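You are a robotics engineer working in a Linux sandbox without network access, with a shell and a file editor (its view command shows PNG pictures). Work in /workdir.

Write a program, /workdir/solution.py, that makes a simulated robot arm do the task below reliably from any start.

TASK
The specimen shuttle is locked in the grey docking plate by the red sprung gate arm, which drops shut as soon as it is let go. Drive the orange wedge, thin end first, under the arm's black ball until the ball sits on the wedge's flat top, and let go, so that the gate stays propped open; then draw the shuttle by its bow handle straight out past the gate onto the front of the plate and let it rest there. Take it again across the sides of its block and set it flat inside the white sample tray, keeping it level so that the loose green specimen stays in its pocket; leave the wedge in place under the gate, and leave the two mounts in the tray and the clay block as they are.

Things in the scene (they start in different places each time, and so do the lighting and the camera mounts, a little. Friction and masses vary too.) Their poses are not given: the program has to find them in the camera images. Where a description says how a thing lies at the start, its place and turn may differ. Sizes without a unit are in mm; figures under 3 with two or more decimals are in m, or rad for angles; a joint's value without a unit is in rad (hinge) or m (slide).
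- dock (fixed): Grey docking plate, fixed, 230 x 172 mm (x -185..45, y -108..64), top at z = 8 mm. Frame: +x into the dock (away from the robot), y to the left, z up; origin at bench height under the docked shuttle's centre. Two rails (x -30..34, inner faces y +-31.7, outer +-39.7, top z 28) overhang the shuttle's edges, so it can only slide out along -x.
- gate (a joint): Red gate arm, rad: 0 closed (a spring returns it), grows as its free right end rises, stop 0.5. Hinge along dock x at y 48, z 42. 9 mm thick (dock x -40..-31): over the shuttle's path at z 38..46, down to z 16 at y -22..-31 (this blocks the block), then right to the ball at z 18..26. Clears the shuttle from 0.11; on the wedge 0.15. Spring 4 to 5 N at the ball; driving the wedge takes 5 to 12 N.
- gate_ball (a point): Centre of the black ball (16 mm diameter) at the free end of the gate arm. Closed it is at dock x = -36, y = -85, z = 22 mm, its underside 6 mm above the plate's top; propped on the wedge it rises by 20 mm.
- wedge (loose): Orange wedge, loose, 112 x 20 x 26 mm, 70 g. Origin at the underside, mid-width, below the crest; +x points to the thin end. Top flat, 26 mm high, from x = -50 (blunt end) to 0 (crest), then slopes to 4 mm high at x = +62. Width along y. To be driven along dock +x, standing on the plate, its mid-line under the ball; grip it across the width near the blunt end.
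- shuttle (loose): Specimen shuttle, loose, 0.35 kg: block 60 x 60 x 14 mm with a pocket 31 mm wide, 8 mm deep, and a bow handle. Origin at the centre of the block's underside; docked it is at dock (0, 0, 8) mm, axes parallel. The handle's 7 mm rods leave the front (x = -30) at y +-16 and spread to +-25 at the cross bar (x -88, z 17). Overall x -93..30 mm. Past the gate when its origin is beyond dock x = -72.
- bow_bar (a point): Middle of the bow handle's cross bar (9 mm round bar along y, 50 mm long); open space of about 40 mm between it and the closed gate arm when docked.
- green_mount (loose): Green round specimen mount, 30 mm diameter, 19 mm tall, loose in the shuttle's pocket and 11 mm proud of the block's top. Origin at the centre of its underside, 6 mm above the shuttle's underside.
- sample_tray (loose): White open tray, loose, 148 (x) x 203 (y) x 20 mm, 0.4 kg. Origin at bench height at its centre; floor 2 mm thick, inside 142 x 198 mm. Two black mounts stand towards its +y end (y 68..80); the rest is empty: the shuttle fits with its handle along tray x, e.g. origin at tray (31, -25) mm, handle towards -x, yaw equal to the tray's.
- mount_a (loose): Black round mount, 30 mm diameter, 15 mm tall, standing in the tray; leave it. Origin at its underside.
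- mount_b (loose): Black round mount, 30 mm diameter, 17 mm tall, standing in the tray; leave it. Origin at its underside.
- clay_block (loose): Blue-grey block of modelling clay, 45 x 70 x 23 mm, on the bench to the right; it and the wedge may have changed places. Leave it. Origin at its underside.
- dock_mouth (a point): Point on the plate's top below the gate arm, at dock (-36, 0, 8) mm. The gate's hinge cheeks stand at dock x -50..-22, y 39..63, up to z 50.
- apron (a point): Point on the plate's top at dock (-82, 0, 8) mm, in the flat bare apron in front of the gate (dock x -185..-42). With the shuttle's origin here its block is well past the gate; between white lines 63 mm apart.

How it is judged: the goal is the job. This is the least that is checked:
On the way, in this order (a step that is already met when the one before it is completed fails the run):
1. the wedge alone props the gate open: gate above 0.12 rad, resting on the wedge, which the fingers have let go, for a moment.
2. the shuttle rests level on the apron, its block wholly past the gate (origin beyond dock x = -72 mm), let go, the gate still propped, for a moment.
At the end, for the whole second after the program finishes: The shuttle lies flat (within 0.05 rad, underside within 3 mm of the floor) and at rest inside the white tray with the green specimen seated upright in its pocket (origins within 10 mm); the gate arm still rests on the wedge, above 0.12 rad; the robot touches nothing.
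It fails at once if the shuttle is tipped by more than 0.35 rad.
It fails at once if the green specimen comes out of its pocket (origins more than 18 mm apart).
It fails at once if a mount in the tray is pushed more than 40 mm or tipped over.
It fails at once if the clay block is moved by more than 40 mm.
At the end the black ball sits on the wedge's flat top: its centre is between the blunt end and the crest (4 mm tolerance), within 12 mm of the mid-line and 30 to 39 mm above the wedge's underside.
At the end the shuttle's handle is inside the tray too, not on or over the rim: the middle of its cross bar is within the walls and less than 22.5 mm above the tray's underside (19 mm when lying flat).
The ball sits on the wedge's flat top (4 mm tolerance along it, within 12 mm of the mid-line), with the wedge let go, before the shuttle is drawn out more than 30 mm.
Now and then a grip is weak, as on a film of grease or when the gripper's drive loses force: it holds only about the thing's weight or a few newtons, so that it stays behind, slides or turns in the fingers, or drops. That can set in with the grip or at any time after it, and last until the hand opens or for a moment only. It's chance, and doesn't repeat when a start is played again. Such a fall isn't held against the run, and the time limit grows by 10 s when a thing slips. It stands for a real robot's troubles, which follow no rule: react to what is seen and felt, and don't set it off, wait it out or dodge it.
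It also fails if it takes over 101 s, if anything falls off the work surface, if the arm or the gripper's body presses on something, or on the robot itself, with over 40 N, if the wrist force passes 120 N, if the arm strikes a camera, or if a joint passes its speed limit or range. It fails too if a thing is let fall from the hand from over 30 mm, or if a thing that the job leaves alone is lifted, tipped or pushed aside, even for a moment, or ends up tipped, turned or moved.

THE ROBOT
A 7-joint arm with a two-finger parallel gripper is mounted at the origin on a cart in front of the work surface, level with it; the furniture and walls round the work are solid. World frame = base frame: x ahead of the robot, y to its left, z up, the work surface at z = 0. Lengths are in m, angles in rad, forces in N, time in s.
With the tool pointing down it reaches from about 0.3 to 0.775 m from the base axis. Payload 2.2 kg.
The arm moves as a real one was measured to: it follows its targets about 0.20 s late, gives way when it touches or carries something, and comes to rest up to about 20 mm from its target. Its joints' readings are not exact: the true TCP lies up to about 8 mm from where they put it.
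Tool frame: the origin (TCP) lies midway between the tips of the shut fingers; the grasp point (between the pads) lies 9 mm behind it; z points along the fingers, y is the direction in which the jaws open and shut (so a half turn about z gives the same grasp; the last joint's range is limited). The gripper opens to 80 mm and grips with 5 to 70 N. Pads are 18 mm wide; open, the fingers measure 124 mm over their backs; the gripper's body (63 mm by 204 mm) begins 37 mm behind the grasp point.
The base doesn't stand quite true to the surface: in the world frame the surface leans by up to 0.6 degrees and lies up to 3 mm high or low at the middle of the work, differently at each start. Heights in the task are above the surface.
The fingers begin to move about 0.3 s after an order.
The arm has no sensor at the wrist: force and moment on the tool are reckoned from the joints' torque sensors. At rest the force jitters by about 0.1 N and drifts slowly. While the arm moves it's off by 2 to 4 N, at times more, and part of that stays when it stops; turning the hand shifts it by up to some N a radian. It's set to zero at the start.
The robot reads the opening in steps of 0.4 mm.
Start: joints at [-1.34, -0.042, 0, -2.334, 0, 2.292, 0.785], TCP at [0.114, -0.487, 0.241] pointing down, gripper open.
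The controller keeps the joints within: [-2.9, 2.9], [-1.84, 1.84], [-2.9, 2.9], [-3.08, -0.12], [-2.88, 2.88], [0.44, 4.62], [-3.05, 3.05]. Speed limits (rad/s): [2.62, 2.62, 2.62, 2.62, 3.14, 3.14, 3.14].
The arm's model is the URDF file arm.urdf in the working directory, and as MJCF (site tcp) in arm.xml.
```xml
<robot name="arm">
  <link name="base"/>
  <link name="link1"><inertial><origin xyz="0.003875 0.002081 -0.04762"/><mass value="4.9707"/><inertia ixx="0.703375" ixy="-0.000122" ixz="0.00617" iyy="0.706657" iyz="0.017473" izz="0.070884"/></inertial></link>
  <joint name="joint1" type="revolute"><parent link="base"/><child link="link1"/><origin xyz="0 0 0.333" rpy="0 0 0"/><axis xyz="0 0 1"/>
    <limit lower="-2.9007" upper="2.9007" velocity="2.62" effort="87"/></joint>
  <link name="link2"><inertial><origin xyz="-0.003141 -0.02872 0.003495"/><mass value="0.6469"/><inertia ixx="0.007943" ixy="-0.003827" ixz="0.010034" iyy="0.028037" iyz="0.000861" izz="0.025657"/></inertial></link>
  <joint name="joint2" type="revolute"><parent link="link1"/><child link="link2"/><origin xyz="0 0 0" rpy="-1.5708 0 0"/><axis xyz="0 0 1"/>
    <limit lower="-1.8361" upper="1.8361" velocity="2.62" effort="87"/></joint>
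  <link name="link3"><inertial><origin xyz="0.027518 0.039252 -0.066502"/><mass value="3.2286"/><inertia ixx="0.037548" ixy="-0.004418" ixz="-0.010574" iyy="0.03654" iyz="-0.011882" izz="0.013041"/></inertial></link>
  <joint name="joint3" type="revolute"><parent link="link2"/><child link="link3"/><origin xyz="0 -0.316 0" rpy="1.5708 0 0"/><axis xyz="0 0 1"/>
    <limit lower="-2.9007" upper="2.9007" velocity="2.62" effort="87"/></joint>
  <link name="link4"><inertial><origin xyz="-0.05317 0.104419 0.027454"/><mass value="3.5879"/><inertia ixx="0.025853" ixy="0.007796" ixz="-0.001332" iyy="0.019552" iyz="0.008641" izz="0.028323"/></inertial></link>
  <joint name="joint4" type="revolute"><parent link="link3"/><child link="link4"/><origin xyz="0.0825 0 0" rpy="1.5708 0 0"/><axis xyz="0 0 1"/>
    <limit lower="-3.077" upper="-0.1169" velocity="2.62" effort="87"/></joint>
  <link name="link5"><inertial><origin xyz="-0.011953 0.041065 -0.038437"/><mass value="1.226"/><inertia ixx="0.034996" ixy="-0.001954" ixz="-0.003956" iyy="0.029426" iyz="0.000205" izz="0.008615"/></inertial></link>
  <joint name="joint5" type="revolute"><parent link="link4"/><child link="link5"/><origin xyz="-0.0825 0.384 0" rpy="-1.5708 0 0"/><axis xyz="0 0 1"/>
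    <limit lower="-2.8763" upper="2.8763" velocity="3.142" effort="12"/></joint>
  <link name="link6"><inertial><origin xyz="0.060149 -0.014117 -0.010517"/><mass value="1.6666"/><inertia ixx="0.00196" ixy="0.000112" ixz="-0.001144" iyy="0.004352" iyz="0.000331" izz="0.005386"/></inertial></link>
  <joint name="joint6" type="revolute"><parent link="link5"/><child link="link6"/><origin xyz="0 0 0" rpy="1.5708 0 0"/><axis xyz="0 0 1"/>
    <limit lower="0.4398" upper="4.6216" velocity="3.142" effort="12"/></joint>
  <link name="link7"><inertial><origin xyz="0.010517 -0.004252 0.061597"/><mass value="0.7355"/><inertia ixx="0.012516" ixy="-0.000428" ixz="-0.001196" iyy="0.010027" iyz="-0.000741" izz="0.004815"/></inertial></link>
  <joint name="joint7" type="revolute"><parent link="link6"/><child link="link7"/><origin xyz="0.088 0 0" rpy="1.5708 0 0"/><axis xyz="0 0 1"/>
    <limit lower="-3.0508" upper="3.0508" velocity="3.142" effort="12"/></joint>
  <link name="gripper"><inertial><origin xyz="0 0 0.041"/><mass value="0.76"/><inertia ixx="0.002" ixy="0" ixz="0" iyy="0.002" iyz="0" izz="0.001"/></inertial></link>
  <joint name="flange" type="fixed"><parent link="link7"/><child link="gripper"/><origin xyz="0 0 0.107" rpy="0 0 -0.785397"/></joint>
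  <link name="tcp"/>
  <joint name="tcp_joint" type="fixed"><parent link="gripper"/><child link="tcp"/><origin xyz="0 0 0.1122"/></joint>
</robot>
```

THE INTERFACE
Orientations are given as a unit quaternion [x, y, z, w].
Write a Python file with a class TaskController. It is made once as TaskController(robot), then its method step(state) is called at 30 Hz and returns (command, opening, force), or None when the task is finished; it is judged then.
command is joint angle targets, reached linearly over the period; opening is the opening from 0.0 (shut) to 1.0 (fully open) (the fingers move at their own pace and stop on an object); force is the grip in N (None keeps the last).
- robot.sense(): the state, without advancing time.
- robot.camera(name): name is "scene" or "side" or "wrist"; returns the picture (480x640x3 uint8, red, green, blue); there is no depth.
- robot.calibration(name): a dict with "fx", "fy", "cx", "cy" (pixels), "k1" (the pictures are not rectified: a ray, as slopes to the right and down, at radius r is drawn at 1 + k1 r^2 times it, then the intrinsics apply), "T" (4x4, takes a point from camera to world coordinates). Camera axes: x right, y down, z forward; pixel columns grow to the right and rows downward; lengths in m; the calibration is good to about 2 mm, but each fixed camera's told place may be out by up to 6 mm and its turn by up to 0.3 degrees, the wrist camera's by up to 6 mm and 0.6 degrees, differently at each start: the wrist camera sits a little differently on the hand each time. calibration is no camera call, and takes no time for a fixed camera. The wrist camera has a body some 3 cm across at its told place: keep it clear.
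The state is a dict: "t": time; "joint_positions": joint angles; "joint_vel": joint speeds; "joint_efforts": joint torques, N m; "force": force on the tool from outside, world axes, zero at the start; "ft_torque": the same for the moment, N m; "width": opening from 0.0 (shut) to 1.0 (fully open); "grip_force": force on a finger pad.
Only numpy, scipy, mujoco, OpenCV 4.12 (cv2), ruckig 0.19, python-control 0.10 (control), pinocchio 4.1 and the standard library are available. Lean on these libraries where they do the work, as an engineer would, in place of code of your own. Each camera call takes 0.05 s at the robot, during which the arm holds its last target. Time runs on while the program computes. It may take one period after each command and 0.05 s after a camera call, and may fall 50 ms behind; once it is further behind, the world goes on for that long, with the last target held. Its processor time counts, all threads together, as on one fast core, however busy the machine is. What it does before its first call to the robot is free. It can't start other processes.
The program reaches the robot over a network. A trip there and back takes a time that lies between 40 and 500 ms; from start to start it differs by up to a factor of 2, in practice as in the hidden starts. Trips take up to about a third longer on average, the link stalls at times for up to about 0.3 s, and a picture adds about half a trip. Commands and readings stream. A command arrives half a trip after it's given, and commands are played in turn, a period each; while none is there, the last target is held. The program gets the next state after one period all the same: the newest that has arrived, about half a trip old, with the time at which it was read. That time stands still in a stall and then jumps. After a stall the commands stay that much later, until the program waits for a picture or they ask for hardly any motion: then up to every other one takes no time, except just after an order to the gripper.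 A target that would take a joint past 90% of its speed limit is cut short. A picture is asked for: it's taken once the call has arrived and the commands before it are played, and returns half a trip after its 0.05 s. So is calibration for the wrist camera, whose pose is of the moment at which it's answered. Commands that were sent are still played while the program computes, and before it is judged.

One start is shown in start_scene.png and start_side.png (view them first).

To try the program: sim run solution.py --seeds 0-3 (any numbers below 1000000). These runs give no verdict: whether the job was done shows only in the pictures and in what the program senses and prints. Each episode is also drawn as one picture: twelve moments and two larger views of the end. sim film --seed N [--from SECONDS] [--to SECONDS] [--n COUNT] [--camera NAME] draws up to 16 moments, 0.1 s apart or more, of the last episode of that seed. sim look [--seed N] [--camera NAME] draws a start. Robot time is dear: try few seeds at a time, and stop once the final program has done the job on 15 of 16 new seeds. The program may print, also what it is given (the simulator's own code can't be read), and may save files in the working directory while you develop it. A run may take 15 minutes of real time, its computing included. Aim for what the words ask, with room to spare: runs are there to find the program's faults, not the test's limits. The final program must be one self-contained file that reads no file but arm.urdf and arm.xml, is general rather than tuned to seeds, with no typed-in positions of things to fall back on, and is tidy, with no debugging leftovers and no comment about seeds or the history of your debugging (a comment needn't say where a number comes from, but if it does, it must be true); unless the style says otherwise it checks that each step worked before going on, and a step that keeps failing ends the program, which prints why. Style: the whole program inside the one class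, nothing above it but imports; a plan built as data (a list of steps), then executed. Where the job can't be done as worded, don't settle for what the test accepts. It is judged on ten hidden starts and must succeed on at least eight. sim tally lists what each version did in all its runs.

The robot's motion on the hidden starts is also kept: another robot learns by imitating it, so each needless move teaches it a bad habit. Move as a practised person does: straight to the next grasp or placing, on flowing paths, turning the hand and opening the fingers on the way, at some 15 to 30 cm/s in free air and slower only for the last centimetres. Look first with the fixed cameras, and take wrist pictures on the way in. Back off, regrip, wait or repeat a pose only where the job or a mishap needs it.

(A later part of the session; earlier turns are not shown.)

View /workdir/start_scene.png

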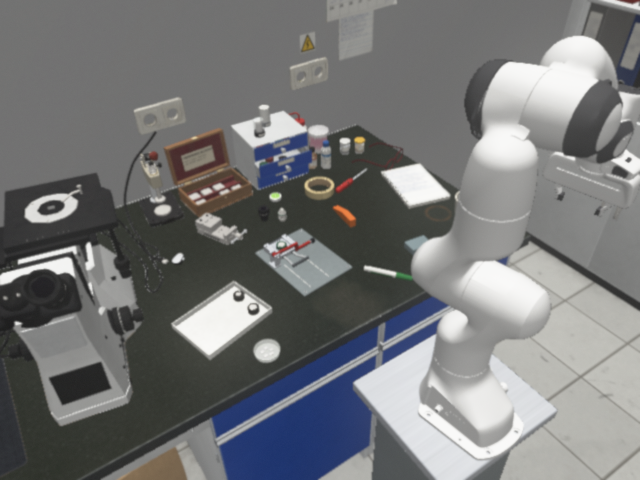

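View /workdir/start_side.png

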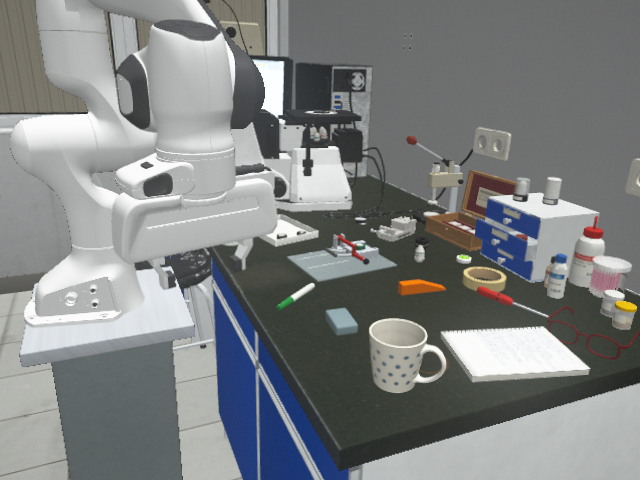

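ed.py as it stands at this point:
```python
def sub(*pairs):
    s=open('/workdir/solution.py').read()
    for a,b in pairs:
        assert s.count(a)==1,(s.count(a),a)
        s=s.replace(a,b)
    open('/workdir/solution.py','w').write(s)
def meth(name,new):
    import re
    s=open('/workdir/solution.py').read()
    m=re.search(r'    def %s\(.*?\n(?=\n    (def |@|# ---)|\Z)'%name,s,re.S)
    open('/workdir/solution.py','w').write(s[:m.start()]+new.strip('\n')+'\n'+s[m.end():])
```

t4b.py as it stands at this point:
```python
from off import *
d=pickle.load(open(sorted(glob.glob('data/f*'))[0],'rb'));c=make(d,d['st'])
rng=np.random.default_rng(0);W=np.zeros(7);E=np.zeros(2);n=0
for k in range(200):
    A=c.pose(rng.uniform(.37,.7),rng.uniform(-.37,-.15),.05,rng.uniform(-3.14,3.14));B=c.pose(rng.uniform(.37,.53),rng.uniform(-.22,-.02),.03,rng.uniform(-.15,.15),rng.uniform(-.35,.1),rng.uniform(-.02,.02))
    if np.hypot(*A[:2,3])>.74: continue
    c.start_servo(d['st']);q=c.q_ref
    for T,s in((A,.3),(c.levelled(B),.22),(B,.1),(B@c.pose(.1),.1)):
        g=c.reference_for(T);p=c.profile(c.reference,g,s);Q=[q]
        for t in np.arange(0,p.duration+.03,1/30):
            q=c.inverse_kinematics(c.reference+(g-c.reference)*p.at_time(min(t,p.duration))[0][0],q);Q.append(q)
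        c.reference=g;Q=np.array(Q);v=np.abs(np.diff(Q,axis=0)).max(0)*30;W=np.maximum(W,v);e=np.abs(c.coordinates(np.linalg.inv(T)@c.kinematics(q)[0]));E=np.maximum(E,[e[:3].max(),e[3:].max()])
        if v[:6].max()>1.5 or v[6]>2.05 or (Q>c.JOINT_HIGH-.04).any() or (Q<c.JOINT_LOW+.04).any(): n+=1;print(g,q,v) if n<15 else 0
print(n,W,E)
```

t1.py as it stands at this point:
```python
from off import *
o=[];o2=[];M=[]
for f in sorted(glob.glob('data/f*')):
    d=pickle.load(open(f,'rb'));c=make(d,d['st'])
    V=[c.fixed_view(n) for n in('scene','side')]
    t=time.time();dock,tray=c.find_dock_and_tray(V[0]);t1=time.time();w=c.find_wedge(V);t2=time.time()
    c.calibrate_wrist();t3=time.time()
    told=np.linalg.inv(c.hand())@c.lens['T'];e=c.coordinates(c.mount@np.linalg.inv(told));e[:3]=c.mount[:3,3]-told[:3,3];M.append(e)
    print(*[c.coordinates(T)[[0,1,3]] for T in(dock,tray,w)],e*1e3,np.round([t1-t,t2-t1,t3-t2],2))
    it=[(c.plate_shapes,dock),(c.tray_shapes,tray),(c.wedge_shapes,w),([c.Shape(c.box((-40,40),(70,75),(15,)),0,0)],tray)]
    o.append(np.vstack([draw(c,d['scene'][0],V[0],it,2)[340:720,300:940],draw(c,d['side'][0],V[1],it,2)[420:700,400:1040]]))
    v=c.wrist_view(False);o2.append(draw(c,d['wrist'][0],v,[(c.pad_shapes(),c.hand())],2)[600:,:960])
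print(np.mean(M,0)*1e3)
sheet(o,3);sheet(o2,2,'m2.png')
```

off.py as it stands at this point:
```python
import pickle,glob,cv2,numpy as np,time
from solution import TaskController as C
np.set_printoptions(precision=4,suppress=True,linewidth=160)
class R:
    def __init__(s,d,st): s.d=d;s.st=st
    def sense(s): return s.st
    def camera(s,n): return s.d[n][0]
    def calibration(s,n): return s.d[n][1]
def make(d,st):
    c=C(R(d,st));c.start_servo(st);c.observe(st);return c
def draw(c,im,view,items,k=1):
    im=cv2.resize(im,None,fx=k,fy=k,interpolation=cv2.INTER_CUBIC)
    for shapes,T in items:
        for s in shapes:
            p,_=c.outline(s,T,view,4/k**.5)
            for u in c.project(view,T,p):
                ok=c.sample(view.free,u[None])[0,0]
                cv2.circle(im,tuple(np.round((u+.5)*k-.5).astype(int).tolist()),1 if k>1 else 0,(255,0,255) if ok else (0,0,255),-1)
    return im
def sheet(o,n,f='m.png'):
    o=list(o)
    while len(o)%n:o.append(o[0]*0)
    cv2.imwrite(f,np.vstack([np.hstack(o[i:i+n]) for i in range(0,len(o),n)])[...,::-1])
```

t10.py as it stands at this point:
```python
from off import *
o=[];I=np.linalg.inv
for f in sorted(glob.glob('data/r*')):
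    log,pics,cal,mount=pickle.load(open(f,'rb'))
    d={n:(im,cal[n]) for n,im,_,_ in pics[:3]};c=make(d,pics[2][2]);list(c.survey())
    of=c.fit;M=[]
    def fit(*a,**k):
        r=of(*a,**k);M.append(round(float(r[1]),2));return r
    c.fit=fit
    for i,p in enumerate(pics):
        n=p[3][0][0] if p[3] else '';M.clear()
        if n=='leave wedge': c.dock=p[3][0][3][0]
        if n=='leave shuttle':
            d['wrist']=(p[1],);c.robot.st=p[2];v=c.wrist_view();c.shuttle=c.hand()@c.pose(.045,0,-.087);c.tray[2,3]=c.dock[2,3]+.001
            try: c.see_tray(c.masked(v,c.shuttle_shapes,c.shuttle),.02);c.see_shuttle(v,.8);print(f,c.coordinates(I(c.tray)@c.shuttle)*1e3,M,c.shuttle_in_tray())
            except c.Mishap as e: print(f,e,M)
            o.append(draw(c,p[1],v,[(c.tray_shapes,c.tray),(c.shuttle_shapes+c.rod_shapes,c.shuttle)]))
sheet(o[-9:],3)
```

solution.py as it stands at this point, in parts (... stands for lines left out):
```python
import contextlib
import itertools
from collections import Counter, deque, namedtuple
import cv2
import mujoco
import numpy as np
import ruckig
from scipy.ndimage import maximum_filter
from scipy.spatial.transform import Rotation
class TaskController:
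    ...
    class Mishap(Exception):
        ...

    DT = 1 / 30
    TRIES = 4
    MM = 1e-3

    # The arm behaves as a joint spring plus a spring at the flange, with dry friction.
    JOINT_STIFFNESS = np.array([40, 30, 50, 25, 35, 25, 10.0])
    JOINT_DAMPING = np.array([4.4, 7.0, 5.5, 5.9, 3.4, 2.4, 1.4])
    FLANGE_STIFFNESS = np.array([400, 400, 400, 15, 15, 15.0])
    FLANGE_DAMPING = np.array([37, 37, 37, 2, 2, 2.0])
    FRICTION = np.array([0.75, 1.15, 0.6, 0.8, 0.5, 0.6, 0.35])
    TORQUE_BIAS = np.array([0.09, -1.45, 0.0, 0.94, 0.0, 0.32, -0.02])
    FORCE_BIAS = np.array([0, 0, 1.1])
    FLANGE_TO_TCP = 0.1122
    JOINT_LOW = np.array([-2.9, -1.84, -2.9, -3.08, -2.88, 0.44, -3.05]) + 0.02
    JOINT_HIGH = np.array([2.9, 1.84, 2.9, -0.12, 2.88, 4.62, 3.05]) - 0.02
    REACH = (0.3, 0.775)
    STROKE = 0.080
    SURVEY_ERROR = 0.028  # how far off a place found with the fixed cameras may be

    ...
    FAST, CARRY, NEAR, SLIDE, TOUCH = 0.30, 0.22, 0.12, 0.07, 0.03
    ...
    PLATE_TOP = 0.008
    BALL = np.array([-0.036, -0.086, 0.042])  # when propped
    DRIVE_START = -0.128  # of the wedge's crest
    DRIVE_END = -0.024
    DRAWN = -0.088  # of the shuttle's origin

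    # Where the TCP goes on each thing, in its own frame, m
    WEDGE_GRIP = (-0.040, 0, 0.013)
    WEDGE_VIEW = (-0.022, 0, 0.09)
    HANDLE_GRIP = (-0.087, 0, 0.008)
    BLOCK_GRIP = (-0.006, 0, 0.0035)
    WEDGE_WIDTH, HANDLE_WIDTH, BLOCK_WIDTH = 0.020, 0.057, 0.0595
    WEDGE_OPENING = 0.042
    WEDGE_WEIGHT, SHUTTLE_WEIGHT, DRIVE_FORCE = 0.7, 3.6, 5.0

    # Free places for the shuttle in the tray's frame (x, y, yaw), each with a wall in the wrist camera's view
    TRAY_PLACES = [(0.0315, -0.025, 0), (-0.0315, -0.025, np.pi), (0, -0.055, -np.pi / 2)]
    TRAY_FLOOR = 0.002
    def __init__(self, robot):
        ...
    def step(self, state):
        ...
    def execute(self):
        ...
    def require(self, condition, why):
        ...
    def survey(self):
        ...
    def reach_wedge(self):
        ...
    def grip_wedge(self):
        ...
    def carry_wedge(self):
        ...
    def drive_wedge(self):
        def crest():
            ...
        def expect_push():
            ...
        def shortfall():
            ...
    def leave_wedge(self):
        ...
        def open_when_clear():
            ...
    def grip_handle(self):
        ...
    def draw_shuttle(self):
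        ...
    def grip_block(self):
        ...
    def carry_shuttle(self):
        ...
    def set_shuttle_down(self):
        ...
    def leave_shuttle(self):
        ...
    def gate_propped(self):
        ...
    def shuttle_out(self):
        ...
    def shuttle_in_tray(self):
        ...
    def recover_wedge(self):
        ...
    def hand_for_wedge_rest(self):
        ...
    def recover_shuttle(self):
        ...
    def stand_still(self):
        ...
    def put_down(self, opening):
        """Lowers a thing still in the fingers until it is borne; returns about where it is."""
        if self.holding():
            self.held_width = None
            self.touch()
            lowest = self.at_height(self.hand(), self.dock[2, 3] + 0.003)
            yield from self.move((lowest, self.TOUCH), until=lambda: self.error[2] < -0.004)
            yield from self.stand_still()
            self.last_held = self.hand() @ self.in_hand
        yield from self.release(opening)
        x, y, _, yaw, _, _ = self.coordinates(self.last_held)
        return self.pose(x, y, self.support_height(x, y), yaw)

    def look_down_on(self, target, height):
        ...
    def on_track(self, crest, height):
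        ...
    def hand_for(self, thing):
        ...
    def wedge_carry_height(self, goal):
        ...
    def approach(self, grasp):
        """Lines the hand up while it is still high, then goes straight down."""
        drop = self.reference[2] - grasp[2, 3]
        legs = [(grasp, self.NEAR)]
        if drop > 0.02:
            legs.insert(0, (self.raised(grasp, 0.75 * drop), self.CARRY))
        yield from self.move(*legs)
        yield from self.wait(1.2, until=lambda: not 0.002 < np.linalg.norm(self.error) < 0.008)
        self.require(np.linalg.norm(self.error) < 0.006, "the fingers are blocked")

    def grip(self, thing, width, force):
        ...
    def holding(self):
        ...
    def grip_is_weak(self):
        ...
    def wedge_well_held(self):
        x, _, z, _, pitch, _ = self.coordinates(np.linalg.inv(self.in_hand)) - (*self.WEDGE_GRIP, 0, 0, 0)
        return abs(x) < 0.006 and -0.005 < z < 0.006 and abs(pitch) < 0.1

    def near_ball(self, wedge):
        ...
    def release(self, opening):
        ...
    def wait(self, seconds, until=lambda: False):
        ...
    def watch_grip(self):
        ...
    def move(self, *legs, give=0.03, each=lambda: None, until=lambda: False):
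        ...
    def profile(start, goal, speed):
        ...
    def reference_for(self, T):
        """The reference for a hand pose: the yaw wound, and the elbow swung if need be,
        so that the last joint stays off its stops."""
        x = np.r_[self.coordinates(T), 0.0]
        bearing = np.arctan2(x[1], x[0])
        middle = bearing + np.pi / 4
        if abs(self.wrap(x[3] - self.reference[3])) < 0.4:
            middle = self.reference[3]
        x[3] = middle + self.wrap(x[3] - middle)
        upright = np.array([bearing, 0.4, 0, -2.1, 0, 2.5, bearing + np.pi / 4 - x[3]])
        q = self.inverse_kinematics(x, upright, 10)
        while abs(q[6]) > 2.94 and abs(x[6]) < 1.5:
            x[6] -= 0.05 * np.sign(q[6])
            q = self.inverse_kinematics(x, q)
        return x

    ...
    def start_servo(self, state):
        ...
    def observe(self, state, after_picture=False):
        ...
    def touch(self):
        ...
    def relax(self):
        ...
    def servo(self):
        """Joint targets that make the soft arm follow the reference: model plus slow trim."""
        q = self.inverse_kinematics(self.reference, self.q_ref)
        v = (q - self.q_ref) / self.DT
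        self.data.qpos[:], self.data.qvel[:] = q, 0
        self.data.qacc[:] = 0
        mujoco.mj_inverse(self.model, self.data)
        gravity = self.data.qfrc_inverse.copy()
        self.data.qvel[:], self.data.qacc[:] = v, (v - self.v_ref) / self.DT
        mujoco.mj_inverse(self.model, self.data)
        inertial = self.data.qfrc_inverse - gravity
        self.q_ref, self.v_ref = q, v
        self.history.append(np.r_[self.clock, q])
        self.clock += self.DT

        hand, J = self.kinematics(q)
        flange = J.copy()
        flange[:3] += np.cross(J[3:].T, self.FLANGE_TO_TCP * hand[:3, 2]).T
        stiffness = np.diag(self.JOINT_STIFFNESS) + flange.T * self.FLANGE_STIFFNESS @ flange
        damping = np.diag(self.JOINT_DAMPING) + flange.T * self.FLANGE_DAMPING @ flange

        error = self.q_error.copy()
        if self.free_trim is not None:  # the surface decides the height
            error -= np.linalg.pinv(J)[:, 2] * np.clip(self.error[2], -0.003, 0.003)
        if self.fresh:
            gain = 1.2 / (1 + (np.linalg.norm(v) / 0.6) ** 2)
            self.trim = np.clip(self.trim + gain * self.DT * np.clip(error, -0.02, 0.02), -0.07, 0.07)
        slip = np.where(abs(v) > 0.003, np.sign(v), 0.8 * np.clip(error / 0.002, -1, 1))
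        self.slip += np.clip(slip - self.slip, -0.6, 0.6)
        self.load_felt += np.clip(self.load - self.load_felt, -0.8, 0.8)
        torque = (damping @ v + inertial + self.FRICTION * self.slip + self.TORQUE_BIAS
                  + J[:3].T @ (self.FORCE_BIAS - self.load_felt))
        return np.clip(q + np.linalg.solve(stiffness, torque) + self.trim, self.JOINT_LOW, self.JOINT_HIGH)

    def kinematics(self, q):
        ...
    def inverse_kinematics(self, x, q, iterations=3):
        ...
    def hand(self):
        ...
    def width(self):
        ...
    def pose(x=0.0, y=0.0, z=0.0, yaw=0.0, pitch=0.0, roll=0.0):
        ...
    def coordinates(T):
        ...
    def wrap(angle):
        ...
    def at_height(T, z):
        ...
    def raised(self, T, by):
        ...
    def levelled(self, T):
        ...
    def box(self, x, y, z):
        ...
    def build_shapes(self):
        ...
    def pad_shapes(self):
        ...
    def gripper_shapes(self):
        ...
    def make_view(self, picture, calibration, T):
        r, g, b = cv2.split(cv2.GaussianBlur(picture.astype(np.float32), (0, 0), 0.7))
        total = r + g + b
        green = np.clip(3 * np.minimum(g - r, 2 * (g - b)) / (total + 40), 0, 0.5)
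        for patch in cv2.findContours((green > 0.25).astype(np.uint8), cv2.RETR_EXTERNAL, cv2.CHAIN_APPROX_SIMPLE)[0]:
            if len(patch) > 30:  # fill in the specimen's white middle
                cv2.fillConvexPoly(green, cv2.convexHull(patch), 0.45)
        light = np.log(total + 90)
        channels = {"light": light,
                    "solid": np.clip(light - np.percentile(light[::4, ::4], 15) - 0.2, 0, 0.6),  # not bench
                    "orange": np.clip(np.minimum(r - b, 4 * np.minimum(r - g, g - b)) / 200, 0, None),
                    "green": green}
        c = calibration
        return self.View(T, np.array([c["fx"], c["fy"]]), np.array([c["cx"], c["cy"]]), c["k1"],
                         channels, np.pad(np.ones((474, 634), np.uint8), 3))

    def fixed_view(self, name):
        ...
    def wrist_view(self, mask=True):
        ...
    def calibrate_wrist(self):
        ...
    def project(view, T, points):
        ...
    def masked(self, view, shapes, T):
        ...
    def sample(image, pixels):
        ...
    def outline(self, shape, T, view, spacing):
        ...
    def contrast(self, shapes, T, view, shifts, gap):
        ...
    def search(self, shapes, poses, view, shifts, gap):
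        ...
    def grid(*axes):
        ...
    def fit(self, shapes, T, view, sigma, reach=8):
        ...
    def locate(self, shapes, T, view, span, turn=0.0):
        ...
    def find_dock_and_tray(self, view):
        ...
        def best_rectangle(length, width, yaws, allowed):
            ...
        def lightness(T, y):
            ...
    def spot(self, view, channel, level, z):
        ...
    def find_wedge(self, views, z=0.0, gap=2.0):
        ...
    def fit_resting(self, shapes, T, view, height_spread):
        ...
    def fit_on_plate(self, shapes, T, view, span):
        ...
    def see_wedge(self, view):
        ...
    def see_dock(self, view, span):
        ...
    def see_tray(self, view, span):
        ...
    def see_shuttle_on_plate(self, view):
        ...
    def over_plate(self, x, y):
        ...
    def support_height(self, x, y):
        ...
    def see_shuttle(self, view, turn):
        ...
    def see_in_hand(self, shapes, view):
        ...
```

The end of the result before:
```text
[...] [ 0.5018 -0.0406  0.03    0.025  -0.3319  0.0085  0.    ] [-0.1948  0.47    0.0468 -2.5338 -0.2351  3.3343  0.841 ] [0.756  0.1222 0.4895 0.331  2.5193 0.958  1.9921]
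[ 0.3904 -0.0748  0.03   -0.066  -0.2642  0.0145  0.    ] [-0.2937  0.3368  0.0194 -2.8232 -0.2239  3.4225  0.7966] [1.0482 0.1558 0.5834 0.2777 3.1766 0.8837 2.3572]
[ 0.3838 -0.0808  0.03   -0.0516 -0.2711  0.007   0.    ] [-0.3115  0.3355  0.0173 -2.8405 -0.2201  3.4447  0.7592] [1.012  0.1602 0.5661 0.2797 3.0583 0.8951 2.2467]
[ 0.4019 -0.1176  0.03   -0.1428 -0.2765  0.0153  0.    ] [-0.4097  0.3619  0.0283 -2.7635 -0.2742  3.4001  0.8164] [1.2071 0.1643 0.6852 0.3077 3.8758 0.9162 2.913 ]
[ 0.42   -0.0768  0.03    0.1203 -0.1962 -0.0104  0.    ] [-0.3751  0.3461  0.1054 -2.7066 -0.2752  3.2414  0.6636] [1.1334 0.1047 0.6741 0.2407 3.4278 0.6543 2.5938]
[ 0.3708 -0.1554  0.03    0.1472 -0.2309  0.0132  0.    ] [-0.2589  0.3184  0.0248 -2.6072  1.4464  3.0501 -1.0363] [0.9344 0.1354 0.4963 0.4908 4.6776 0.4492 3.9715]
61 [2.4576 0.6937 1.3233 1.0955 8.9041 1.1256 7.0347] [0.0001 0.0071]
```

```bash
cd /workdir; python - <<'E'
from ed import *
sub(("[4.4, 7.0, 5.5, 5.9, 3.4, 2.4, 1.4]","[4.5, 7.4, 5.5, 5.9, 3.4, 2.6, 1.3]"),
("[0.75, 1.15, 0.6, 0.8, 0.5, 0.6, 0.35]","[0.8, 1.04, 0.7, 0.8, 0.8, 0.6, 0.36]"),
("""    TORQUE_BIAS = np.array([0.09, -1.45, 0.0, 0.94, 0.0, 0.32, -0.02])
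    FORCE_BIAS = np.array([0, 0, 1.1])
""","""    SAG = np.array([0, 0, -3.6])  # weight at the hand that the controller does not carry, N
"""),
("""        torque = (damping @ v + inertial + self.FRICTION * self.slip + self.TORQUE_BIAS
                  + J[:3].T @ (self.FORCE_BIAS - self.load_felt))
""","""        torque = damping @ v + inertial + self.FRICTION * self.slip - J[:3].T @ (self.SAG + self.load_felt)
"""),
("""        while abs(q[6]) > 2.94""","""        while q[5] > 3.04 and np.abs(x[4:6]).max() > 0.02:
            x[4:6] *= 0.8
            q = self.inverse_kinematics(x, upright, 10)
        while abs(q[6]) > 2.94"""),
('''"""The reference for a hand pose: the yaw wound, and the elbow swung if need be,
        so that the last joint stays off its stops."""''','''"""The reference for a hand pose.

        The hand leans less if the wrist would go straight; the yaw is wound, and the elbow
        swung if need be, so that the last joint stays off its stops.
        """'''),
("abs(pitch) < 0.1\n","abs(pitch) < 0.14\n"),
("np.clip(3 * np.minimum(g - r, 2 * (g - b)) / (total + 40), 0, 0.5)","np.clip(4 * np.minimum(g - r, 3 * np.minimum(g - b, b - r + 1)) / (total + 40), 0, 0.45)"),
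("""        for patch in cv2.findContours((green > 0.25).astype(np.uint8), cv2.RETR_EXTERNAL, cv2.CHAIN_APPROX_SIMPLE)[0]:
            if len(patch) > 30:""","""        patches = cv2.morphologyEx((green > 0.18).astype(np.uint8), cv2.MORPH_OPEN, np.ones((3, 3)))
        for patch in cv2.findContours(patches, cv2.RETR_EXTERNAL, cv2.CHAIN_APPROX_NONE)[0]:
            if len(patch) > 100:"""),
("4 * np.minimum(r - g, g - b)) / 200","4 * np.minimum(r - g + 25, g - b)) / 200"),
("not 0.002 < np.linalg.norm(self.error) < 0.008","not 0.003 < np.linalg.norm(self.error) < 0.008"),
("(-0.006, 0, 0.0035)","(-0.006, 0, 0.004)"),
("""            lowest = self.at_height(self.hand(), self.dock[2, 3] + 0.003)
            yield from self.move((lowest, self.TOUCH), until=lambda: self.error[2] < -0.004)
""","""            resting = self.support_height(*self.hand()[:2, 3]) + np.linalg.inv(self.in_hand)[2, 3]
            lowest = self.at_height(self.hand(), resting - 0.004)
            yield from self.move((lowest, self.TOUCH), until=lambda: self.error[2] < -0.006)
"""))
E
python t4b.py | tail -4; python t1.py | cut -c1-80; sed -i "s#glob.glob('data/r\*')#glob.glob('data/r*')+glob.glob('old/r*')#" t10.py t7.py; python t10.py; python t7.py | grep -E "reach|!!"
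cat > t12.py <<'E'
from off import *
c=C(None);o=[]
log,pics,cal,mount=pickle.load(open('data/r1799221860.964.pkl','rb'))
for i in (3,5,6,7,8,9):
    v=c.make_view(pics[i][1],cal['wrist'],np.eye(4));o.append((np.dstack([v.channels['orange']*255,v.channels['green']*550,v.channels['solid']*150])).clip(0,255).astype(np.uint8))
sheet(o,3)
E
python t12.py
```

View /workdir/m.png

```text
[ 0.4631 -0.1797  0.03    0.141  -0.2167  0.009   0.    ] [-0.3718  0.4318  0.0748 -2.4423  0.7148  3.037  -0.369 ] [0.0856 0.0319 0.2359 0.201  1.6889 0.5322 1.5068]
1 [0.7195 0.6937 0.2359 1.0955 1.6889 0.6595 1.717 ] [0.0001 0.3112]
[ 0.6595 -0.0254  0.1043] [0.5934 0.2737 0.2893] [ 0.5231 -0.2365 -1.4164] [ 2.2
[0.6328 0.0149 0.013 ] [ 0.5135  0.3475 -1.0147] [ 0.4893 -0.238   2.5914] [-0.6
[ 0.6698  0.0334 -0.1045] [ 0.5696  0.2631 -0.0566] [ 0.6585 -0.1903  0.2988] [ 
[ 0.6604 -0.0648 -0.125 ] [0.6129 0.2008 2.7769] [ 0.55   -0.2141 -0.351 ] [ 3.0
[ 0.6602 -0.0228 -0.0245] [0.5457 0.2926 0.769 ] [ 0.5211 -0.2134  2.4333] [-0.1
[ 0.6149  0.0448 -0.051 ] [0.5277 0.2299 1.5201] [ 0.5209 -0.2036 -0.4051] [-3.9
[ 0.668  -0.0213 -0.0976] [0.5267 0.2427 2.9398] [ 0.4143 -0.3436 -2.0445] [-0.8
[ 0.6324  0.0415 -0.0739] [0.524  0.3004 0.6032] [ 0.5232 -0.2867  2.2933] [-0.0
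[0.5662 0.0455 0.0646] [0.497  0.2563 0.1309] [ 0.4982 -0.1891 -2.2294] [ 1.3871
[0.5995 0.0279 0.0703] [0.6145 0.2369 1.4921] [ 0.6307 -0.2531 -1.0963] [ 0.3567
[ 0.6585 -0.0182 -0.0887] [0.5468 0.2436 0.4579] [ 0.5167 -0.3035 -1.7604] [ 3.7
[ 0.6866 -0.1253 -0.1141] [0.5429 0.2363 3.0743] [ 0.4225 -0.2977  2.798 ] [ 4.9
[ 1.2124  1.015  -1.2826 -0.3832 -0.3715 -1.5984]
data/r1799221853.693.pkl [    0.4645   -53.6021     1.9632 -1569.3757     3.287      0.2754] [0.99, 0.84, 0.93, 0.93] True
data/r1799221858.496.pkl [ 31.7869 -23.5455   1.6773   7.282   -0.2018  -1.7368] [0.89, 0.63, 0.63, 0.63] True
data/r1799221860.964.pkl [   -0.6053   -55.5503     1.6115 -1576.2521     2.9238    -1.2655] [0.99, 0.91, 0.91, 0.91] True
data/r1799221869.212.pkl [ 30.6244 -25.0058   2.4222  -4.0251   2.8004   5.4038] [1.0, 0.63, 0.62, 0.62] True
data/r1799221878.977.pkl [ 31.191  -27.5816   2.5675  -6.8286   1.4697   3.6675] [1.0, 0.62, 0.62, 0.62] True
data/r1799221887.617.pkl [ 32.291  -24.6266   1.7293   1.3407   3.876   -3.6174] [1.0, 0.63, 0.63, 0.63] True
old/r1799221346.648.pkl [ 32.361  -24.7448   2.8248  -2.9468   4.9046  -0.4813] [1.0, 0.93, 0.93, 0.93] True
old/r1799221347.563.pkl [ 30.799  -24.3795   2.5662  -3.6043   0.9161   7.3836] [1.0, 0.93, 0.93, 0.93] True
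old/r1799221349.899.pkl [  -31.2349   -25.093      2.1277 -3135.4118     5.0599     3.4813] [0.99, 0.8, 0.83, 0.83] True
old/r1799221490.425.pkl [    1.2331   -54.8215     1.9394 -1574.1611     4.861      1.7023] [0.99, 0.94, 0.93, 0.93] True
old/r1799221496.798.pkl [   1.4839  -16.1624    4.3707 1557.7894   17.3846    2.984 ] [0.99, 0.48, 0.49, 0.49] False
old/r1799221502.147.pkl [ 31.1779 -29.2548   2.9968  -9.5144  -1.6097   7.3875] [1.0, 0.92, 0.92, 0.92] True
old/r1799221505.402.pkl [ 29.5783 -24.1229   2.2252  -4.6626   3.3579   5.5825] [1.0, 0.62, 0.63, 0.63] True
old/r1799221514.795.pkl [ -32.3112  -24.3425    1.4792 3140.3764    9.8147    6.4518] [0.99, 0.9, 0.9, 0.9] True
  reach wedge [ 519.2503 -208.489     7.3015 -420.8328   -0.5076    0.0915] [0.91, 0.9, 0.91]
Traceback (most recent call last):
  File "/workdir/t7.py", line 26, in <module>
    v=V(i);S=[x for x in p[3] if len(x[1])==3][0][3][0];v=c.masked(v,c.shuttle_shapes,S);d0=c.tray.copy();R=[];k=n=='carry shuttle'
             ~~~~~~~~~~~~~~~~~~~~~~~~~~~~~~~~~^^^
IndexError: list index out of range
```

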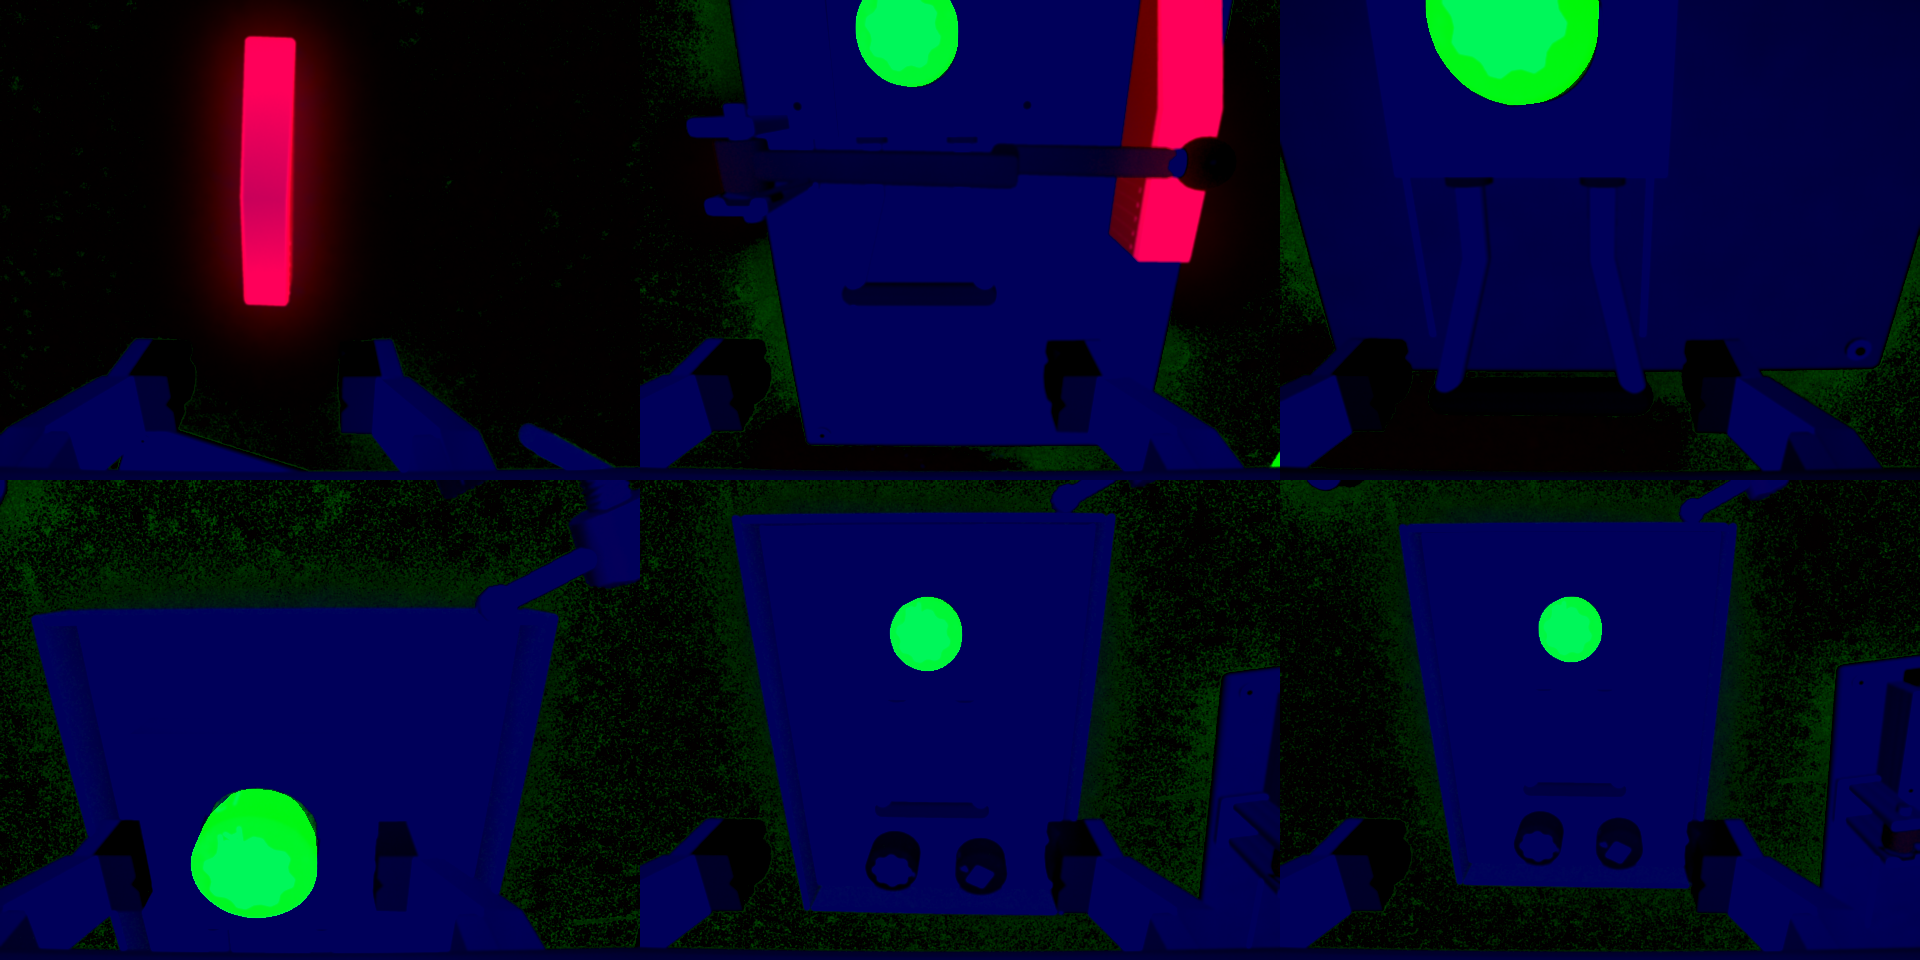

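```bash
cd /workdir; python - <<'E'
from ed import *
sub(("np.clip(4 * np.minimum(g - r, 3 * np.minimum(g - b, b - r + 1)) / (total + 40), 0, 0.45)","np.clip(4 * np.minimum(g - r - 3, 3 * np.minimum(g - b, b - r)) / (total + 40), 0, 0.45)"),
("if len(patch) > 100:","if 100 < len(patch) < 900:"))
E
python t10.py | cut -c1-150 | head -4
cat > inj.sh <<'E'
# usage: inj.sh name seed "[(step,start,dur,opening_mm),...]"
cat > inj_$1.txt <<F
EV=$3
def INJECT(s):
    base=Base.step;t0={}
    def step(self,st):
        o=base(self,st)
        if o is None: return o
        t0.setdefault(self.name,self.clock)
        for n,a,d,w in EV:
            if n in t0 and a<=self.clock-t0[n]<a+d: o=(o[0],max(w/80,o[1]),o[2])
        return o
    Base.step=step
F
python mkdev.py inj_$1.txt; cp dev.py dev_$1.py; sim run dev_$1.py --seeds $2 | grep -v "1 run"
E
bash inj.sh a 13 "[('carry wedge',0.8,0.25,24),('draw shuttle',0.2,2.0,59),('carry shuttle',-0.1,0.5,62)]"; bash inj.sh b 14 "[('drive wedge',0.9,1.6,20.5),('carry shuttle',0.9,0.3,63)]"; bash inj.sh c 15 "[('carry wedge',1.5,0.25,24),('carry shuttle',1.35,0.3,63)]"
```

```text
data/r1799221853.693.pkl [    0.4644   -53.6014     1.9628 -1569.3865     3.2975     0.2756] [0.99, 0.84, 0.93, 0.93] True
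data/r1799221858.496.pkl [ 31.7741 -23.5608   1.6342   6.9729  -0.0548  -1.5269] [0.89, 0.64, 0.63, 0.63] True
data/r1799221860.964.pkl [   -0.5933   -55.5159     1.504  -1576.2139     3.366     -0.8938] [0.99, 0.91, 0.91, 0.91] True
data/r1799221869.212.pkl [ 30.6228 -25.0076   2.4196  -4.0843   2.7986   5.396 ] [1.0, 0.63, 0.62, 0.62] True
seed 13: ran (22.87 s, 1.44 s of it while the program computed)
  peaks (forces smoothed over 0.04 s; joint_speed as a share of its limit): {'wrist_N': 1.66, 'joint_speed': 0.25}
  printed:
    7.8 s, carry wedge: the grip went weak
    13.3 s, carry wedge: no upright wedge is seen from the wrist
    17.3 s, carry wedge: no upright wedge is seen from the wrist
    21.3 s, carry wedge: no upright wedge is seen from the wrist
    Giving up: 'carry wedge' failed 4 times.
    data/r1799222057.410.pkl survey@0.0 reach wedge@1.3 grip wedge@4.2 carry wedge@6.1 recover@7.8 recover@13.3 recover@17.3
    weak (7.5, 'carry wedge', 12.2) (7.7, 'carry wedge', 0.0)
    max err dict_values([0.0, 1.8, 2.2, 2.5, 3.5])
seed 13 drawn, picture: /workdir/pics/film_32_13.png
seed 14: ran (84.44 s, 0.99 s of it while the program computed)
  peaks (forces smoothed over 0.04 s; joint_speed as a share of its limit): {'wrist_N': 30.01, 'joint_speed': 0.76}
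  printed:
    14.2 s, leave wedge: the ball is not on the wedge's flat top
    22.2 s, carry wedge: the arm is held back
    35.0 s, carry wedge: the wedge has shifted in the fingers
    43.9 s, carry wedge: the grip went weak
    71.3 s, carry shuttle: it slipped out of the fingers
    Done at 82.9 s.
    data/r1799222155.771.pkl survey@0.0 reach wedge@1.6 grip wedge@4.4 carry wedge@6.4 drive wedge@9.5 leave wedge@11.9 recover@14.2 grip wedge@16.6 carry wedge@20.9 recover@22.2 grip wedge@30.1 carry wedge@33.0 recover@35.0 grip wedge@40.7 carry wedge@43.5 recover@43.9 grip wedge@53.6 carry wedge@55.6 drive wedge@59.5 leave wedge@61.9 grip handle@64.3 draw shuttle@66.0 grip block@68.6 carry shuttle@70.5 recover@71.3 grip block@73.7 carry shuttle@76.0 set shuttle down@79.1 leave shuttle@80.5
    ball in wedge [-18.3  -0.4  33.9] shuttle vs place [ 0.9  0.4 -0.5 -2.8  4.2  2.4]
    weak (71.1, 'carry shuttle', 0.0) (71.1, 'carry shuttle', 0.0)
    max err dict_values([0.0, 1.1, 7.5, 13.2, 6.1, 7.4, 9.2, 1.6, 2.1, 1.9, 8.7, 2.6, 1.5])
seed 14 drawn, picture: /workdir/pics/film_33_14.png
seed 15: ran (30.76 s, 0.56 s of it while the program computed)
  peaks (forces smoothed over 0.04 s; joint_speed as a share of its limit): {'wrist_N': 6.17, 'joint_speed': 0.62}
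  printed:
    7.9 s, carry wedge: the grip went weak
    26.8 s, carry shuttle: the shuttle is not seen between the fingers
    Done at 29.3 s.
    data/r1799222192.168.pkl survey@0.0 reach wedge@1.1 grip wedge@3.6 carry wedge@5.5 recover@7.9 grip wedge@11.0 carry wedge@13.0 drive wedge@14.2 leave wedge@16.6 grip handle@18.7 draw shuttle@20.4 grip block@22.7 carry shuttle@24.5 recover@26.8 leave shuttle@29.3
    ball in wedge [-16.6  -1.9  34.1] shuttle vs place [ -7.4 -16.3  -0.1  -4.   -2.4  -4.2]
    weak (7.7, 'carry wedge', 0.0) (26.4, 'carry shuttle', 0.0)
    max err dict_values([0.0, 2.1, 2.8, 4.8, 7.0, 2.6, 3.4, 1.3, 2.0, 1.8, 2.9])
seed 15 drawn, picture: /workdir/pics/film_34_15.png
```

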